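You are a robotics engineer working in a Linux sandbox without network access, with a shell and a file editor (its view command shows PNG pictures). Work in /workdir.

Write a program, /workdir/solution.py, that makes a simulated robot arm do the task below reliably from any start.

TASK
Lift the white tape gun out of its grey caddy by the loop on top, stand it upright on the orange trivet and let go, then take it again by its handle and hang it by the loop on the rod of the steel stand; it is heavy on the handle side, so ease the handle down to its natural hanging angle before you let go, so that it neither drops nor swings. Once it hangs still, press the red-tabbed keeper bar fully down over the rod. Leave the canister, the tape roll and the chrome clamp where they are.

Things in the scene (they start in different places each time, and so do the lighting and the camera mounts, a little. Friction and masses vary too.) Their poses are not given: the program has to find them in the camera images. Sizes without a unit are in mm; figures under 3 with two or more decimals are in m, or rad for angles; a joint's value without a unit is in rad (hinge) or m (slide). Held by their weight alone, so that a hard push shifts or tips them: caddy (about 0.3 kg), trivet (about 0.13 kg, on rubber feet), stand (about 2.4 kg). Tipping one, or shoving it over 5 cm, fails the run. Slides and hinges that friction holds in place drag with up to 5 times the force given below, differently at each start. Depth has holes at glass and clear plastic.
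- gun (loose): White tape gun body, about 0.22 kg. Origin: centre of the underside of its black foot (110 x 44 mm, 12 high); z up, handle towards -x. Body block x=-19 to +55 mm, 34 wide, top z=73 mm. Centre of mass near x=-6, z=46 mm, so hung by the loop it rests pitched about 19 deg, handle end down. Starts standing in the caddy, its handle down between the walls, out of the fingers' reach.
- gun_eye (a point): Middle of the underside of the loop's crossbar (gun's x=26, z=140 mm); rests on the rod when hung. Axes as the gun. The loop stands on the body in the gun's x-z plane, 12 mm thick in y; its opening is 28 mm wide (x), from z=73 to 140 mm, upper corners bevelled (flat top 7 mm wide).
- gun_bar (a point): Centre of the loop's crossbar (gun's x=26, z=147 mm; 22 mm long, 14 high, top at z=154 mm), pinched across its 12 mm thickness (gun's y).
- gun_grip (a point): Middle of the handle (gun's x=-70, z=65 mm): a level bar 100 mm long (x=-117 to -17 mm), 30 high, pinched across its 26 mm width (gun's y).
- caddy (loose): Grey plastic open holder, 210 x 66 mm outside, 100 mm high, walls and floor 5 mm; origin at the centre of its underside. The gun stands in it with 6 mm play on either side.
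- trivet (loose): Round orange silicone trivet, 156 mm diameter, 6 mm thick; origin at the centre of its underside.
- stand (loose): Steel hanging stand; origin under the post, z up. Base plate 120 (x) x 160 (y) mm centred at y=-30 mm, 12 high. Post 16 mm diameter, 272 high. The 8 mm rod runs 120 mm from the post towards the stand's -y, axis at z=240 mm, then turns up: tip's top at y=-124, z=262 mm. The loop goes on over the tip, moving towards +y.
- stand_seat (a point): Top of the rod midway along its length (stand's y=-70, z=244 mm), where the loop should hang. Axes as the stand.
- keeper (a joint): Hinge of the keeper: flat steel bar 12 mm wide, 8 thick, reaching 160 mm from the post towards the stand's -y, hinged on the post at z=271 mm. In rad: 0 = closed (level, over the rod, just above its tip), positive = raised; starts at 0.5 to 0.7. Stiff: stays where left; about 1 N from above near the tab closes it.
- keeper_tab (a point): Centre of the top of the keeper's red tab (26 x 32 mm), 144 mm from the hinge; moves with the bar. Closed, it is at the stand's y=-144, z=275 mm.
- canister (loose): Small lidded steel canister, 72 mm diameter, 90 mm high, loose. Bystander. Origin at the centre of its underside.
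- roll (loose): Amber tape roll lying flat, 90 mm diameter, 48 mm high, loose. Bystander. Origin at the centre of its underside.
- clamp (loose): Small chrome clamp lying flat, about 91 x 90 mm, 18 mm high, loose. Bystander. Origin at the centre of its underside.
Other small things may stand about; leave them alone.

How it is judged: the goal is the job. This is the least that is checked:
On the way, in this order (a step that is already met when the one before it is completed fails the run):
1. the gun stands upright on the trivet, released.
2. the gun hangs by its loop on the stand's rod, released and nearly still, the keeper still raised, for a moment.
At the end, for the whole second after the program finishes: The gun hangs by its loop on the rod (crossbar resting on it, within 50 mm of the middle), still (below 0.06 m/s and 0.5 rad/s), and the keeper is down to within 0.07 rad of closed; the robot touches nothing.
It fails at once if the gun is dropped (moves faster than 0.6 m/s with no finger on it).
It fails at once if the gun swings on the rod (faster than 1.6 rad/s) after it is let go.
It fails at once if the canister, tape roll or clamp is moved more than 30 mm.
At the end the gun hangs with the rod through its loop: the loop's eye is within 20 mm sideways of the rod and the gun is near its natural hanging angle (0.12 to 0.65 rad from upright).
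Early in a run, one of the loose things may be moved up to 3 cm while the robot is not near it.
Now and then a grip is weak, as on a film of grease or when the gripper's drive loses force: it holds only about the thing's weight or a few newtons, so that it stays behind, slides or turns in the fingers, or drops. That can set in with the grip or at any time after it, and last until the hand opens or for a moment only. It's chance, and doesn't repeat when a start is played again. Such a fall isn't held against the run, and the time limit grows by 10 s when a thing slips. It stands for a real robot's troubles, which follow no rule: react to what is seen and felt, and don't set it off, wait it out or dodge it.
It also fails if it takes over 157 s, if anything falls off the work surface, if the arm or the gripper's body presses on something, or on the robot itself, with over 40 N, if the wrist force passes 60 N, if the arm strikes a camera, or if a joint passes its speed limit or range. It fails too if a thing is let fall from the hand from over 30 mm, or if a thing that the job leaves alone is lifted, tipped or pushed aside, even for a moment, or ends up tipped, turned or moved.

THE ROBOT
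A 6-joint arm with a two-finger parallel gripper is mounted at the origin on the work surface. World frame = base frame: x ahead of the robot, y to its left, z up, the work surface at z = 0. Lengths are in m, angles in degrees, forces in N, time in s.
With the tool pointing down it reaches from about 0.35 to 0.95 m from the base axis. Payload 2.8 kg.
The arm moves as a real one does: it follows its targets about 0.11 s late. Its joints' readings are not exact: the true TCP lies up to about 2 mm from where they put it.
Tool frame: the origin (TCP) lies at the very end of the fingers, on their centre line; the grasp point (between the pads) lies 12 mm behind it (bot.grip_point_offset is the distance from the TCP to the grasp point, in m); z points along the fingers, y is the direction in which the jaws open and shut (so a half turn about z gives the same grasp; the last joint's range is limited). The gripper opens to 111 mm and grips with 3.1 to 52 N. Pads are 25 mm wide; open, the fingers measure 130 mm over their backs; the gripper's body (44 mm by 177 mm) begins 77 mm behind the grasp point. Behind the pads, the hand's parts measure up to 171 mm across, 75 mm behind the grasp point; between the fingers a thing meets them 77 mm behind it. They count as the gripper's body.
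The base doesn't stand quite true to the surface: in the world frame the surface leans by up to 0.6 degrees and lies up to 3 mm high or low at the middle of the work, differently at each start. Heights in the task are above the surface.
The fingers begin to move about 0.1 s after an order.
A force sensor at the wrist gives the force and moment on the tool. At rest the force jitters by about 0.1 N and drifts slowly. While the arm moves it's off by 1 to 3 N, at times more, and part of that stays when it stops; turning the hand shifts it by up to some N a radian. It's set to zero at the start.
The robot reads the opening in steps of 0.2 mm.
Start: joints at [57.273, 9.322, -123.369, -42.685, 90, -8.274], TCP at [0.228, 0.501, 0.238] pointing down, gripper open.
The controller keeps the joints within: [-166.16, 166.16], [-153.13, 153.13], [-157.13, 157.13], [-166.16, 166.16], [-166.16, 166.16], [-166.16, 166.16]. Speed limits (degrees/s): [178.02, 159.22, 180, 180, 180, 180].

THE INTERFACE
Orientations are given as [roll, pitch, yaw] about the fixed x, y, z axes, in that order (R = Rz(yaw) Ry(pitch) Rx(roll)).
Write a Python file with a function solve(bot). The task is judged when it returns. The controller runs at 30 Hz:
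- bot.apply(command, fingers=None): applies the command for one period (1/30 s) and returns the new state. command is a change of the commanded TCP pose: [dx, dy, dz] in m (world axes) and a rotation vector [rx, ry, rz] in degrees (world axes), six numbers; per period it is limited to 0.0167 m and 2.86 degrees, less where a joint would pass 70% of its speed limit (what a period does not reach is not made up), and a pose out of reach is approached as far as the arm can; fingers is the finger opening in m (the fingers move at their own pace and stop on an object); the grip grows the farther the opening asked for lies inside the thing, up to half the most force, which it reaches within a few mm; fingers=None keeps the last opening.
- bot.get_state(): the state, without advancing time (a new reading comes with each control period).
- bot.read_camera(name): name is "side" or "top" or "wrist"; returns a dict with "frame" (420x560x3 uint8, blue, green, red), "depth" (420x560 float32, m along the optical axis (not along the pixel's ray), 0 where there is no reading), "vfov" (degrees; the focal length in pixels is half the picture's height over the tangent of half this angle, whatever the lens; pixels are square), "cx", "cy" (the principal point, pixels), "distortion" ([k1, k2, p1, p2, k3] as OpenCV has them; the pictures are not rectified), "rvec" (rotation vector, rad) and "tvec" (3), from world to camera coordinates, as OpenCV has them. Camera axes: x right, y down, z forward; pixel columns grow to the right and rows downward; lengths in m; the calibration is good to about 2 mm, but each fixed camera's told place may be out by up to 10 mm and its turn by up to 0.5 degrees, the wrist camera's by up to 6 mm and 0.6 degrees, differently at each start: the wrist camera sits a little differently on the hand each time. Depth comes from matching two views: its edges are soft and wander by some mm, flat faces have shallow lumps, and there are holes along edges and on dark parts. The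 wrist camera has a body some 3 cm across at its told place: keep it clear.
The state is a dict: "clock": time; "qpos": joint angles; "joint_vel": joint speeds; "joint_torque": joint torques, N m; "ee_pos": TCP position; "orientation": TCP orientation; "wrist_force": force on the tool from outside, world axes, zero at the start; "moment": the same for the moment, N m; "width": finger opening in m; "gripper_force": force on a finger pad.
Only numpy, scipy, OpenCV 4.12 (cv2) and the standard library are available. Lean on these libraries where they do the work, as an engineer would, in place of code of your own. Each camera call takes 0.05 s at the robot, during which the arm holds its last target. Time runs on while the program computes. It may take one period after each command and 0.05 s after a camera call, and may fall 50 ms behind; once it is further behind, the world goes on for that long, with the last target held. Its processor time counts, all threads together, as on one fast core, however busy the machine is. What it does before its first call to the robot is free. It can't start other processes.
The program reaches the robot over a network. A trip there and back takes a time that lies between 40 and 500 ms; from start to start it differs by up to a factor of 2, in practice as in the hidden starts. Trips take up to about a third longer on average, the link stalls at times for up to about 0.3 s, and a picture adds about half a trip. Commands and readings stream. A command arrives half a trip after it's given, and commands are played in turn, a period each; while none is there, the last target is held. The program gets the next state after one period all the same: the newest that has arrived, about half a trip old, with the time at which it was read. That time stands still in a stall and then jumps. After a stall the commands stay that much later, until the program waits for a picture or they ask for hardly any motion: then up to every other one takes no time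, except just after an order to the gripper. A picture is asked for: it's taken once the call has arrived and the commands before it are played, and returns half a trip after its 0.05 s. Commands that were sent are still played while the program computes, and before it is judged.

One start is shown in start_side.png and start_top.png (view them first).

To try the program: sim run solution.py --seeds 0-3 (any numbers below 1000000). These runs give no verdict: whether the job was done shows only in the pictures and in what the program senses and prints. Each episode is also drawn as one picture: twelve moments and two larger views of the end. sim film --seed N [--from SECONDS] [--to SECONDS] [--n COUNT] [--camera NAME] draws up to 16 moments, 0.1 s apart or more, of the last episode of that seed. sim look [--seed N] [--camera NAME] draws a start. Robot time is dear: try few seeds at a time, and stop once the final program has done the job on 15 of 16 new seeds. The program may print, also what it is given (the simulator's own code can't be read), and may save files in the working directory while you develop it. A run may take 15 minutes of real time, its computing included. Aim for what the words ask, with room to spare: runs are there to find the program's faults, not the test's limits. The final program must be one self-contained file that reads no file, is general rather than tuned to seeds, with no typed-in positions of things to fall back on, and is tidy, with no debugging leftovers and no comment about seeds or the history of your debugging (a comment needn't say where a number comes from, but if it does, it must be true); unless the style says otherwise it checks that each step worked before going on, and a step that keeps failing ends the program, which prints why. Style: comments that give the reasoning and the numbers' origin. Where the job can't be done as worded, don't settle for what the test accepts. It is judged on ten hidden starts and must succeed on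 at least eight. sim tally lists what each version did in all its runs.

View /workdir/start_side.png

View /workdir/start_top.png

```bash
cd /workdir; ls -la; sim --help; sim run --help; sim film --help; sim look --help; nproc; python3 -c "import scipy, numpy, cv2; print(scipy.__version__, numpy.__version__, cv2.__version__)"; python3 -c "import matplotlib"
```

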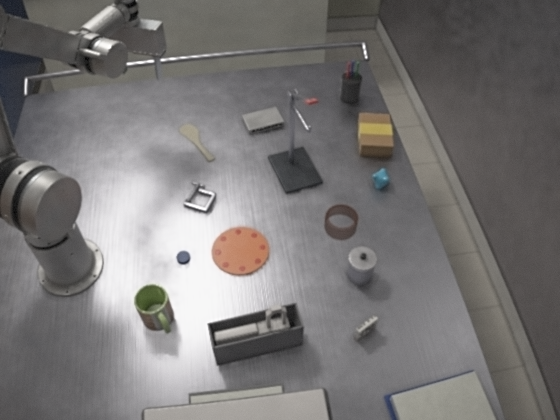

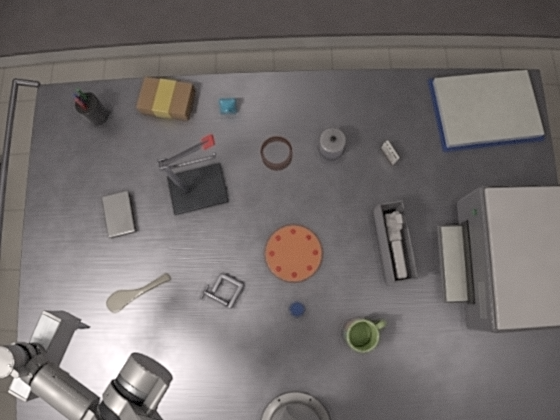

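```text
total 600
drwxr-xr-x  3 agent agent   4096 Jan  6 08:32 .
drwxr-xr-x 23 root  root    4096 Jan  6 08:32 ..
drwxr-xr-x  2 agent agent   4096 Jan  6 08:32 pics
-rw-r--r--  1 agent agent 286483 Jan  1  1970 start_side.png
-rw-r--r--  1 agent agent 313295 Jan  1  1970 start_top.png
usage: sim [-h] {run,look,film,tally} ...

positional arguments:
  {run,look,film,tally}

options:
  -h, --help            show this help message and exit
usage: sim run [-h] [--seeds SEEDS] [--film] program

positional arguments:
  program

options:
  -h, --help     show this help message and exit
  --seeds SEEDS
  --film
usage: sim film [-h] [--seed SEED] [--from START] [--to STOP] [--n N]
                [--camera CAMERA]

options:
  -h, --help       show this help message and exit
  --seed SEED
  --from START
  --to STOP
  --n N
  --camera CAMERA
usage: sim look [-h] [--seed SEED] [--camera CAMERA]

options:
  -h, --help       show this help message and exit
  --seed SEED
  --camera CAMERA
4
1.16.1 2.3.5 4.12.0
Traceback (most recent call last):
  File "<string>", line 1, in <module>
    import matplotlib
ModuleNotFoundError: No module named 'matplotlib'
```

```bash
cd /workdir; for s in 1 2 3 4 5 6; do sim look --seed $s --camera top; done; sim look --seed 1 --camera wrist; sim look --seed 1;  ls pics; sim tally
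```

```text
picture: /workdir/pics/look_1.png
picture: /workdir/pics/look_2.png
picture: /workdir/pics/look_3.png
picture: /workdir/pics/look_4.png
picture: /workdir/pics/look_5.png
picture: /workdir/pics/look_6.png
picture: /workdir/pics/look_7.png
picture: /workdir/pics/look_8.png
look_1.png
look_2.png
look_3.png
look_4.png
look_5.png
look_6.png
look_7.png
look_8.png
no runs yet
```

```bash
cd /workdir; python3 -c "
import cv2,numpy as np
ims=[cv2.imread(f'pics/look_{i}.png') for i in range(1,9)]
print([i.shape for i in ims])
ims=[cv2.resize(i,(560,420)) for i in ims]+[ims[0][:420,:560]*0]
cv2.imwrite('m.png',np.vstack([np.hstack(ims[i:i+3]) for i in (0,3,6)]))"
```

View /workdir/m.png

```text
[(420, 560, 3), (420, 560, 3), (420, 560, 3), (420, 560, 3), (420, 560, 3), (420, 560, 3), (420, 560, 3), (420, 560, 3)]
```

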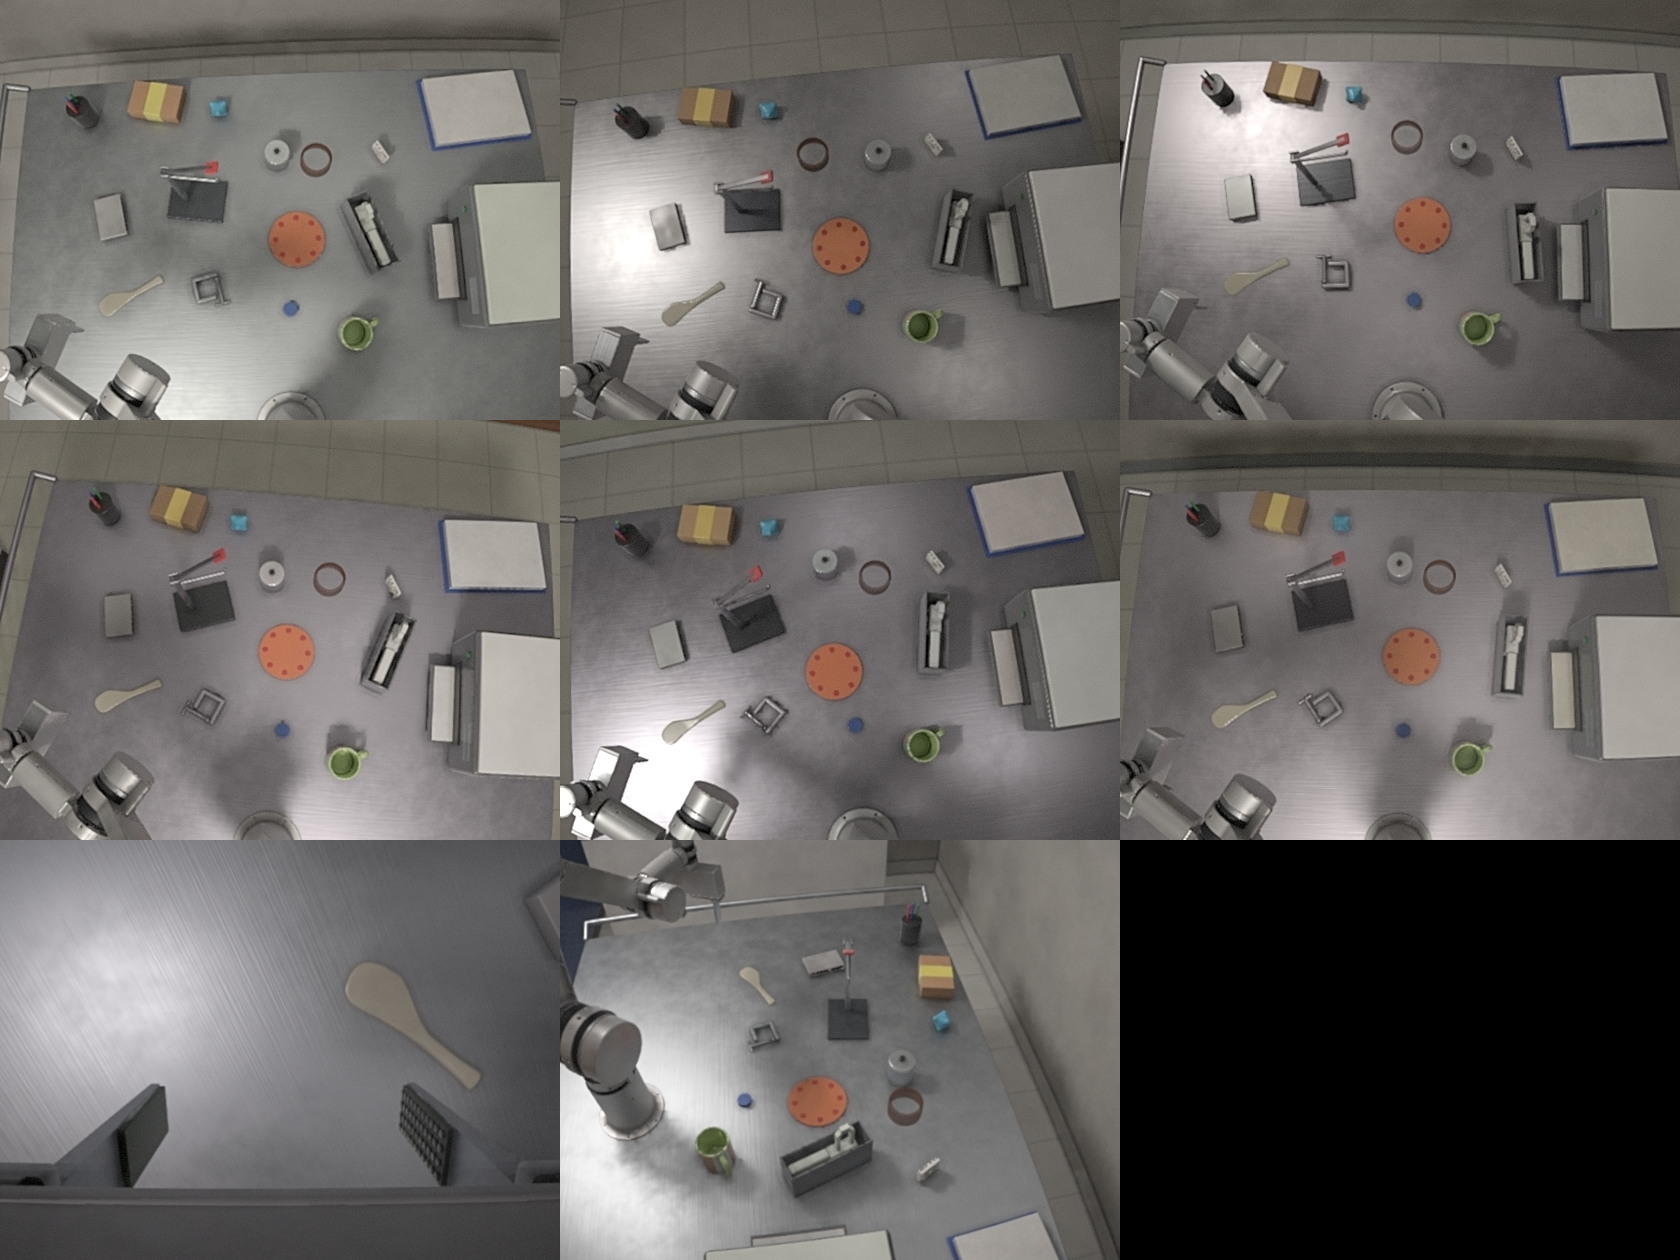

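```bash
cd /workdir; mkdir -p data; cat > probe.py <<'E'
import numpy as np, pickle, time
def solve(bot):
    s=bot.get_state(); print(s, bot.grip_point_offset)
    d={}
    for n in ("top","side","wrist"):
        d[n]=bot.read_camera(n); print(n,{k:v for k,v in d[n].items() if k not in("frame","depth")}, bot.get_state()["clock"])
    d["s"]=s
    pickle.dump(d,open("/workdir/data/p_%d.pkl"%(time.time()*10),"wb"))
E
sim run probe.py --seeds 0-1; ls data
```

```text
seed 0: ran (3.83 s)
  peaks (forces smoothed over 0.04 s; joint_speed as a share of its limit): {'wrist_N': 0.01, 'joint_speed': 0.0}
  printed:
    {'clock': 0.0, 'qpos': array([  57.27250668,    9.34374453, -123.40437389,  -42.6561549 ,
             90.00027415,   -8.27460425]), 'joint_vel': array([ 0.09725879, -0.05083567, -0.20595297, -0.08318666, -0.15876394,
            0.00918903]), 'joint_torque': array([-2.03377615e-02, -2.28660199e+01,  1.65252598e+01, -4.38855859e+00,
           -7.91992805e-03,  1.12237011e-02]), 'ee_pos': array([0.22743896, 0.50028195, 0.23784474]), 'orientation': array([-1.79986494e+02,  9.09666990e-02,  6.55471214e+01]), 'wrist_force': array([0., 0., 0.]), 'moment': array([-8.70385650e-05, -1.22466042e-03,  7.40809822e-04]), 'gripper_force': 0.0, 'width': 0.111012} 0.0115
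    top {'vfov': 47.831805510272495, 'cx': 284.68605130047865, 'cy': 207.77569915280233, 'distortion': array([-0.13926229,  0.        ,  0.        ,  0.        ,  0.        ]), 'rvec': array([ 2.0807393 , -2.14336437,  0.20974144]), 'tvec': array([0.002253  , 0.58217158, 1.20322692])} 0.575
    side {'vfov': 43.64652812924036, 'cx': 272.43986654025167, 'cy': 206.10208193748105, 'distortion': array([-0.19824709,  0.        ,  0.        ,  0.        ,  0.        ]), 'rvec': array([ 2.43438873, -0.13132788,  0.04944683]), 'tvec': array([-0.55187316,  0.14887044,  1.37230805])} 1.4167
    wrist {'vfov': 60.12126821048135, 'cx': 277.47680871668865, 'cy': 208.47796119331088, 'distortion': array([-0.04734324,  0.        ,  0.        ,  0.        ,  0.        ]), 'rvec': array([-2.8429746 ,  0.61745404,  0.07426308]), 'tvec': array([0.00734365, 0.50349292, 0.53301262])} 2.2667
seed 1: ran (3.09 s)
  peaks (forces smoothed over 0.04 s; joint_speed as a share of its limit): {'wrist_N': 0.02, 'joint_speed': 0.0}
  printed:
    {'clock': 0.0, 'qpos': array([  57.27325872,    9.3439838 , -123.40529828,  -42.65660944,
             90.00048919,   -8.27325083]), 'joint_vel': array([-0.03379185,  0.03530482, -0.15734536, -0.03000297,  0.19230716,
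            0.16164762]), 'joint_torque': array([-1.68718259e-01, -3.00442490e+01,  1.66534358e+01, -4.39230028e+00,
            2.00843916e-02,  2.60978751e-02]), 'ee_pos': array([0.22742842, 0.50028036, 0.23783652]), 'orientation': array([-1.79986181e+02,  9.16378200e-02,  6.55465202e+01]), 'wrist_force': array([0., 0., 0.]), 'moment': array([0.01419451, 0.00946246, 0.00534865]), 'gripper_force': 0.0, 'width': 0.111012} 0.0115
    top {'vfov': 47.831805510272495, 'cx': 284.68605130047865, 'cy': 207.77569915280233, 'distortion': array([-0.13926229,  0.        ,  0.        ,  0.        ,  0.        ]), 'rvec': array([ 2.06683405, -2.15480645,  0.20785991]), 'tvec': array([0.02986618, 0.57347819, 1.22211723])} 0.4167
    side {'vfov': 43.64652812924036, 'cx': 272.43986654025167, 'cy': 206.10208193748105, 'distortion': array([-0.19824709,  0.        ,  0.        ,  0.        ,  0.        ]), 'rvec': array([ 2.44974428, -0.18047246,  0.02561795]), 'tvec': array([-0.54650012,  0.17339666,  1.37709199])} 1.0167
    wrist {'vfov': 60.12126821048135, 'cx': 277.47680871668865, 'cy': 208.47796119331088, 'distortion': array([-0.04734324,  0.        ,  0.        ,  0.        ,  0.        ]), 'rvec': array([-2.84297576,  0.61744803,  0.074264  ]), 'tvec': array([0.0073477 , 0.50349148, 0.53301317])} 1.6083
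2 run
p_17992244493.pkl
p_17992244509.pkl
```

```bash
cd /workdir; cat > viz.py <<'E'
import numpy as np, cv2, pickle
from scipy.spatial.transform import Rotation as Rot
def cloud(c):
    h,w=c["depth"].shape; f=h/2/np.tan(np.radians(c["vfov"]/2))
    K=np.array([[f,0,c["cx"]],[0,f,c["cy"]],[0,0,1]])
    uv=np.stack(np.meshgrid(np.arange(w),np.arange(h)),-1).reshape(-1,1,2).astype(np.float32)
    n=cv2.undistortPoints(uv,K,np.array(c["distortion"])).reshape(h,w,2)
    P=np.dstack([n,np.ones((h,w))])*c["depth"][...,None]
    R=cv2.Rodrigues(np.array(c["rvec"]))[0]
    return (P-c["tvec"])@R, -R.T@c["tvec"], R
def hm(c,lo=-0.01,hi=0.35):
    P,_,_=cloud(c); v=cv2.applyColorMap(np.clip((P[...,2]-lo)/(hi-lo)*255,0,255).astype(np.uint8),cv2.COLORMAP_TURBO); v[c["depth"]==0]=0
    return v
E
python3 -c "
from viz import *
import glob
d=pickle.load(open(sorted(glob.glob('data/p_*'))[0],'rb'))
s=d['s'];Rt=Rot.from_euler('xyz',s['orientation'],degrees=True).as_matrix()
for n in ('top','side','wrist'):
  P,C,R=cloud(d[n]);print(n,C)
print(Rt.T@(C-s['ee_pos']), Rt.T@R.T)
cv2.imwrite('m.png',np.vstack([np.hstack([d[n]['frame'] for n in ('top','side','wrist')]),np.hstack([hm(d[n]) for n in ('top','side','wrist')])]))
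P,_,_=cloud(d['top'])
for uv in [(293,253),(396,215),(400,260),(208,141),(197,190),(490,250),(455,260),(362,335),(332,142)]: print(uv,P[uv[1],uv[0]])
"
```

View /workdir/m.png

```text
top [0.3155801  0.00240253 1.312914  ]
side [ 0.47313241 -0.80909316  1.16044178]
wrist [0.2484553  0.56211458 0.39994731]
[ 0.06473235 -0.00649494 -0.16221296] [[-9.94211011e-04 -9.72437041e-01 -2.33163490e-01]
 [ 9.99999462e-01 -8.97483618e-04 -5.20939887e-04]
 [ 2.97320829e-04 -2.33163882e-01  9.72437410e-01]]
(293, 253) [ 0.45625731 -0.01168856  0.00773996]
(396, 215) [ 0.55164979 -0.30822466  0.00127666]
(400, 260) [ 0.41918066 -0.29526482  0.05831542]
(208, 141) [0.79425882 0.22238542 0.00557095]
(197, 190) [0.64377299 0.2516378  0.0213848 ]
(490, 250) [ 0.41946989 -0.48328248  0.20457249]
(455, 260) [ 0.41170951 -0.44691036  0.05494988]
(362, 335) [ 0.22670354 -0.18578419  0.02381873]
(332, 142) [ 0.77815835 -0.14053174 -0.0046317 ]
```

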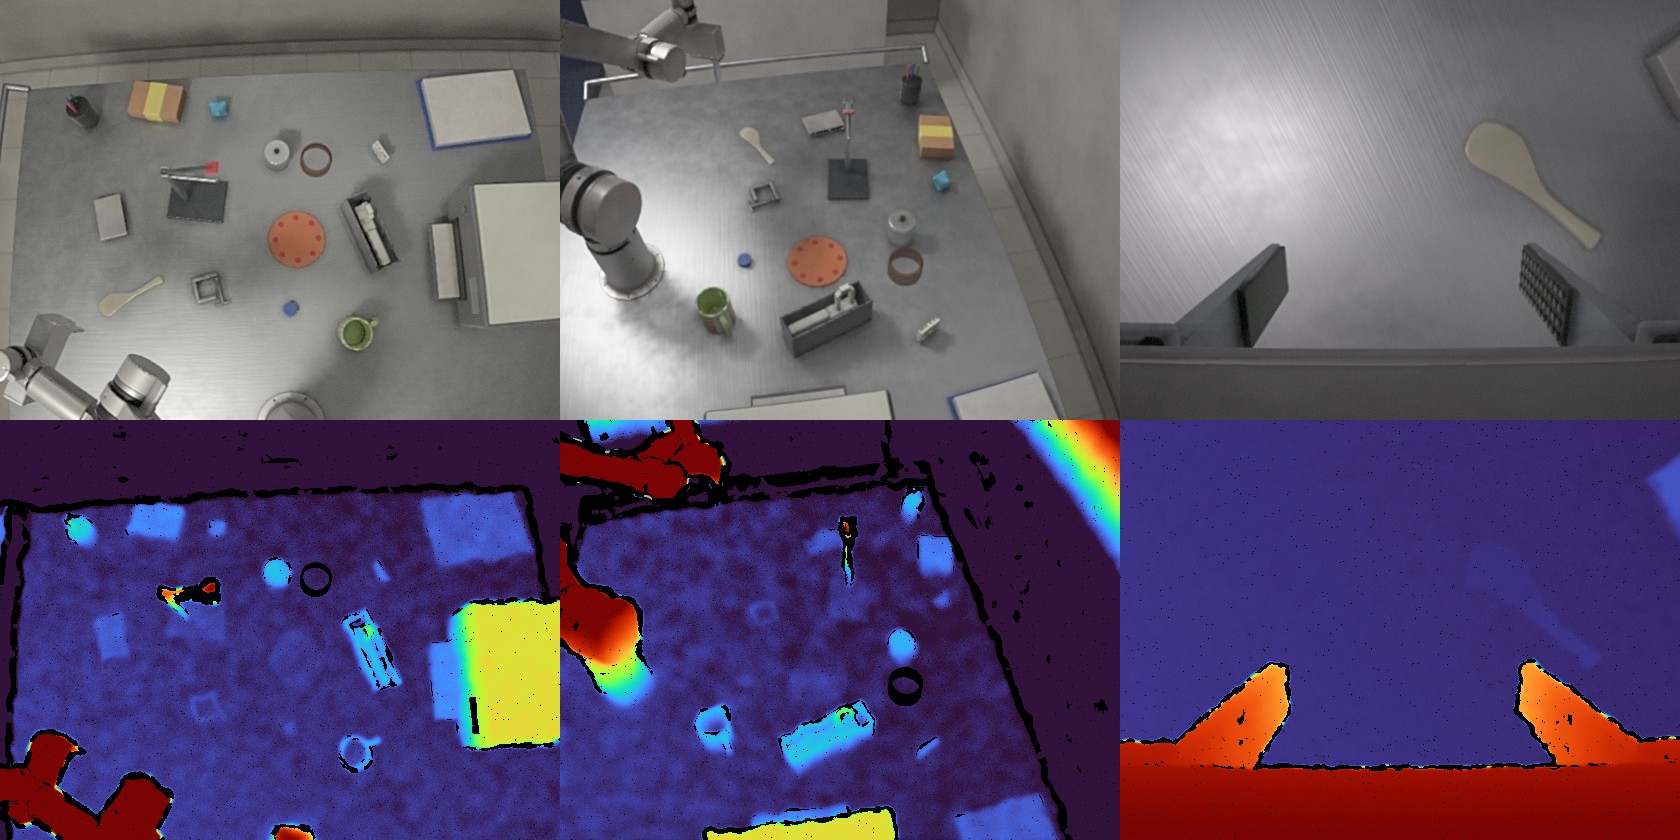

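```bash
cd /workdir; python3 -c "
from viz import *
import glob
for f in sorted(glob.glob('data/p_*')):
  d=pickle.load(open(f,'rb'))
  P,_,_=cloud(d['top']); im=d['top']['frame']; hsv=cv2.cvtColor(im,cv2.COLOR_BGR2HSV)
  m=(P[...,2]>0.22)&(d['top']['depth']>0)&(P[...,0]>0.4)&(abs(P[...,1])<0.4)
  print(m.sum(),P[m].min(0),P[m].max(0))
  r=((hsv[...,0]<6)|(hsv[...,0]>172))&(hsv[...,1]>110)&m
  print(r.sum(),np.median(P[r],0))
  m=(P[...,2]>0.05)&(d['top']['depth']>0)&(P[...,0]>0.33)&(P[...,0]<0.66)&(P[...,1]<-0.1)&(P[...,1]>-0.39)
  print(cv2.minAreaRect(P[m][:,:2].astype('f4')), P[m][P[m][:,2]>0.12].mean(0))
  s=d['s'];Rt=Rot.from_euler('xyz',s['orientation'],degrees=True).as_matrix()
  W=(cloud(d['wrist'])[0]-s['ee_pos'])@Rt
  print(np.round(W[245:400:6,150]*1000,1))
d=[pickle.load(open(f,'rb')) for f in sorted(glob.glob('data/p_*'))]
cv2.imwrite('m.png',np.vstack([cv2.resize(x['wrist']['frame'][220:380],None,fx=3,fy=3,interpolation=cv2.INTER_CUBIC) for x in d]))
"
```

View /workdir/m.png

```text
204 [0.60522688 0.15506873 0.22262014] [0.64872548 0.29850348 0.34913143]
63 [0.61285426 0.16079777 0.33355505]
((0.45452743768692017, -0.2616904377937317), (0.3426668047904968, 0.11845484375953674), 36.24725341796875) [ 0.54187462 -0.20779178  0.13542661]
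[[   0.9  -74.7   20.6]
 [   9.3  -63.   -11.5]
 [   9.2  -60.6  -18.5]
 [   8.9  -58.6  -24.4]
 [   6.   -59.   -24. ]
 [   4.   -58.7  -25.4]
 [   1.1  -59.1  -24.9]
 [  -1.2  -59.1  -25.6]
 [  -3.5  -59.1  -26.4]
 [  -6.1  -59.2  -26.7]
 [  -7.5  -58.5  -29.2]
 [ -10.1  -58.7  -29.3]
 [ -16.2  -61.2  -23.6]
 [  64.7   -6.5 -162.2]
 [-177.4 -160.7  224.7]
 [-190.7 -164.5  232.5]
 [-199.1 -165.3  232.4]
 [  64.7   -6.5 -162.2]
 [  19.   -32.6  -98. ]
 [  19.4  -31.7 -100.5]
 [  18.8  -31.4 -101.5]
 [  19.   -30.7 -103.6]
 [  19.9  -29.7 -106.4]
 [  18.4  -29.9 -106.1]
 [  19.2  -29.  -108.7]
 [  19.8  -28.2 -110.8]]
217 [0.60160115 0.17932955 0.22472037] [0.64463913 0.31443245 0.374641  ]
23 [0.6249609  0.18350337 0.36066662]
((0.5252742767333984, -0.3081524670124054), (0.08278386294841766, 0.23332346975803375), 69.50597381591797) [ 0.5705806  -0.3216601   0.13766103]
[[ -71.5 -152.1  227.8]
 [ -78.1 -152.1  226.2]
 [  64.7   -6.5 -162.2]
 [   6.9  -60.4  -19.7]
 [   8.1  -57.1  -28.9]
 [   8.5  -54.9  -35.4]
 [   7.2  -54.1  -38.1]
 [   7.1  -52.5  -42.9]
 [   4.8  -52.6  -43. ]
 [   1.6  -53.4  -41.5]
 [  -0.4  -53.3  -42.3]
 [  -2.5  -53.4  -42.8]
 [  -4.2  -53.1  -44.2]
 [  -6.2  -53.   -45. ]
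 [  -8.8  -53.3  -44.8]
 [ -10.9  -53.3  -45.4]
 [ -14.8  -54.4  -43.3]
 [  64.7   -6.5 -162.2]
 [  64.7   -6.5 -162.2]
 [  17.8  -32.6  -98.3]
 [  18.1  -31.8 -100.6]
 [  19.1  -30.7 -103.7]
 [  18.8  -30.3 -105. ]
 [  18.2  -30.  -105.9]
 [  18.3  -29.5 -107.6]
 [  18.5  -28.8 -109.3]]
```

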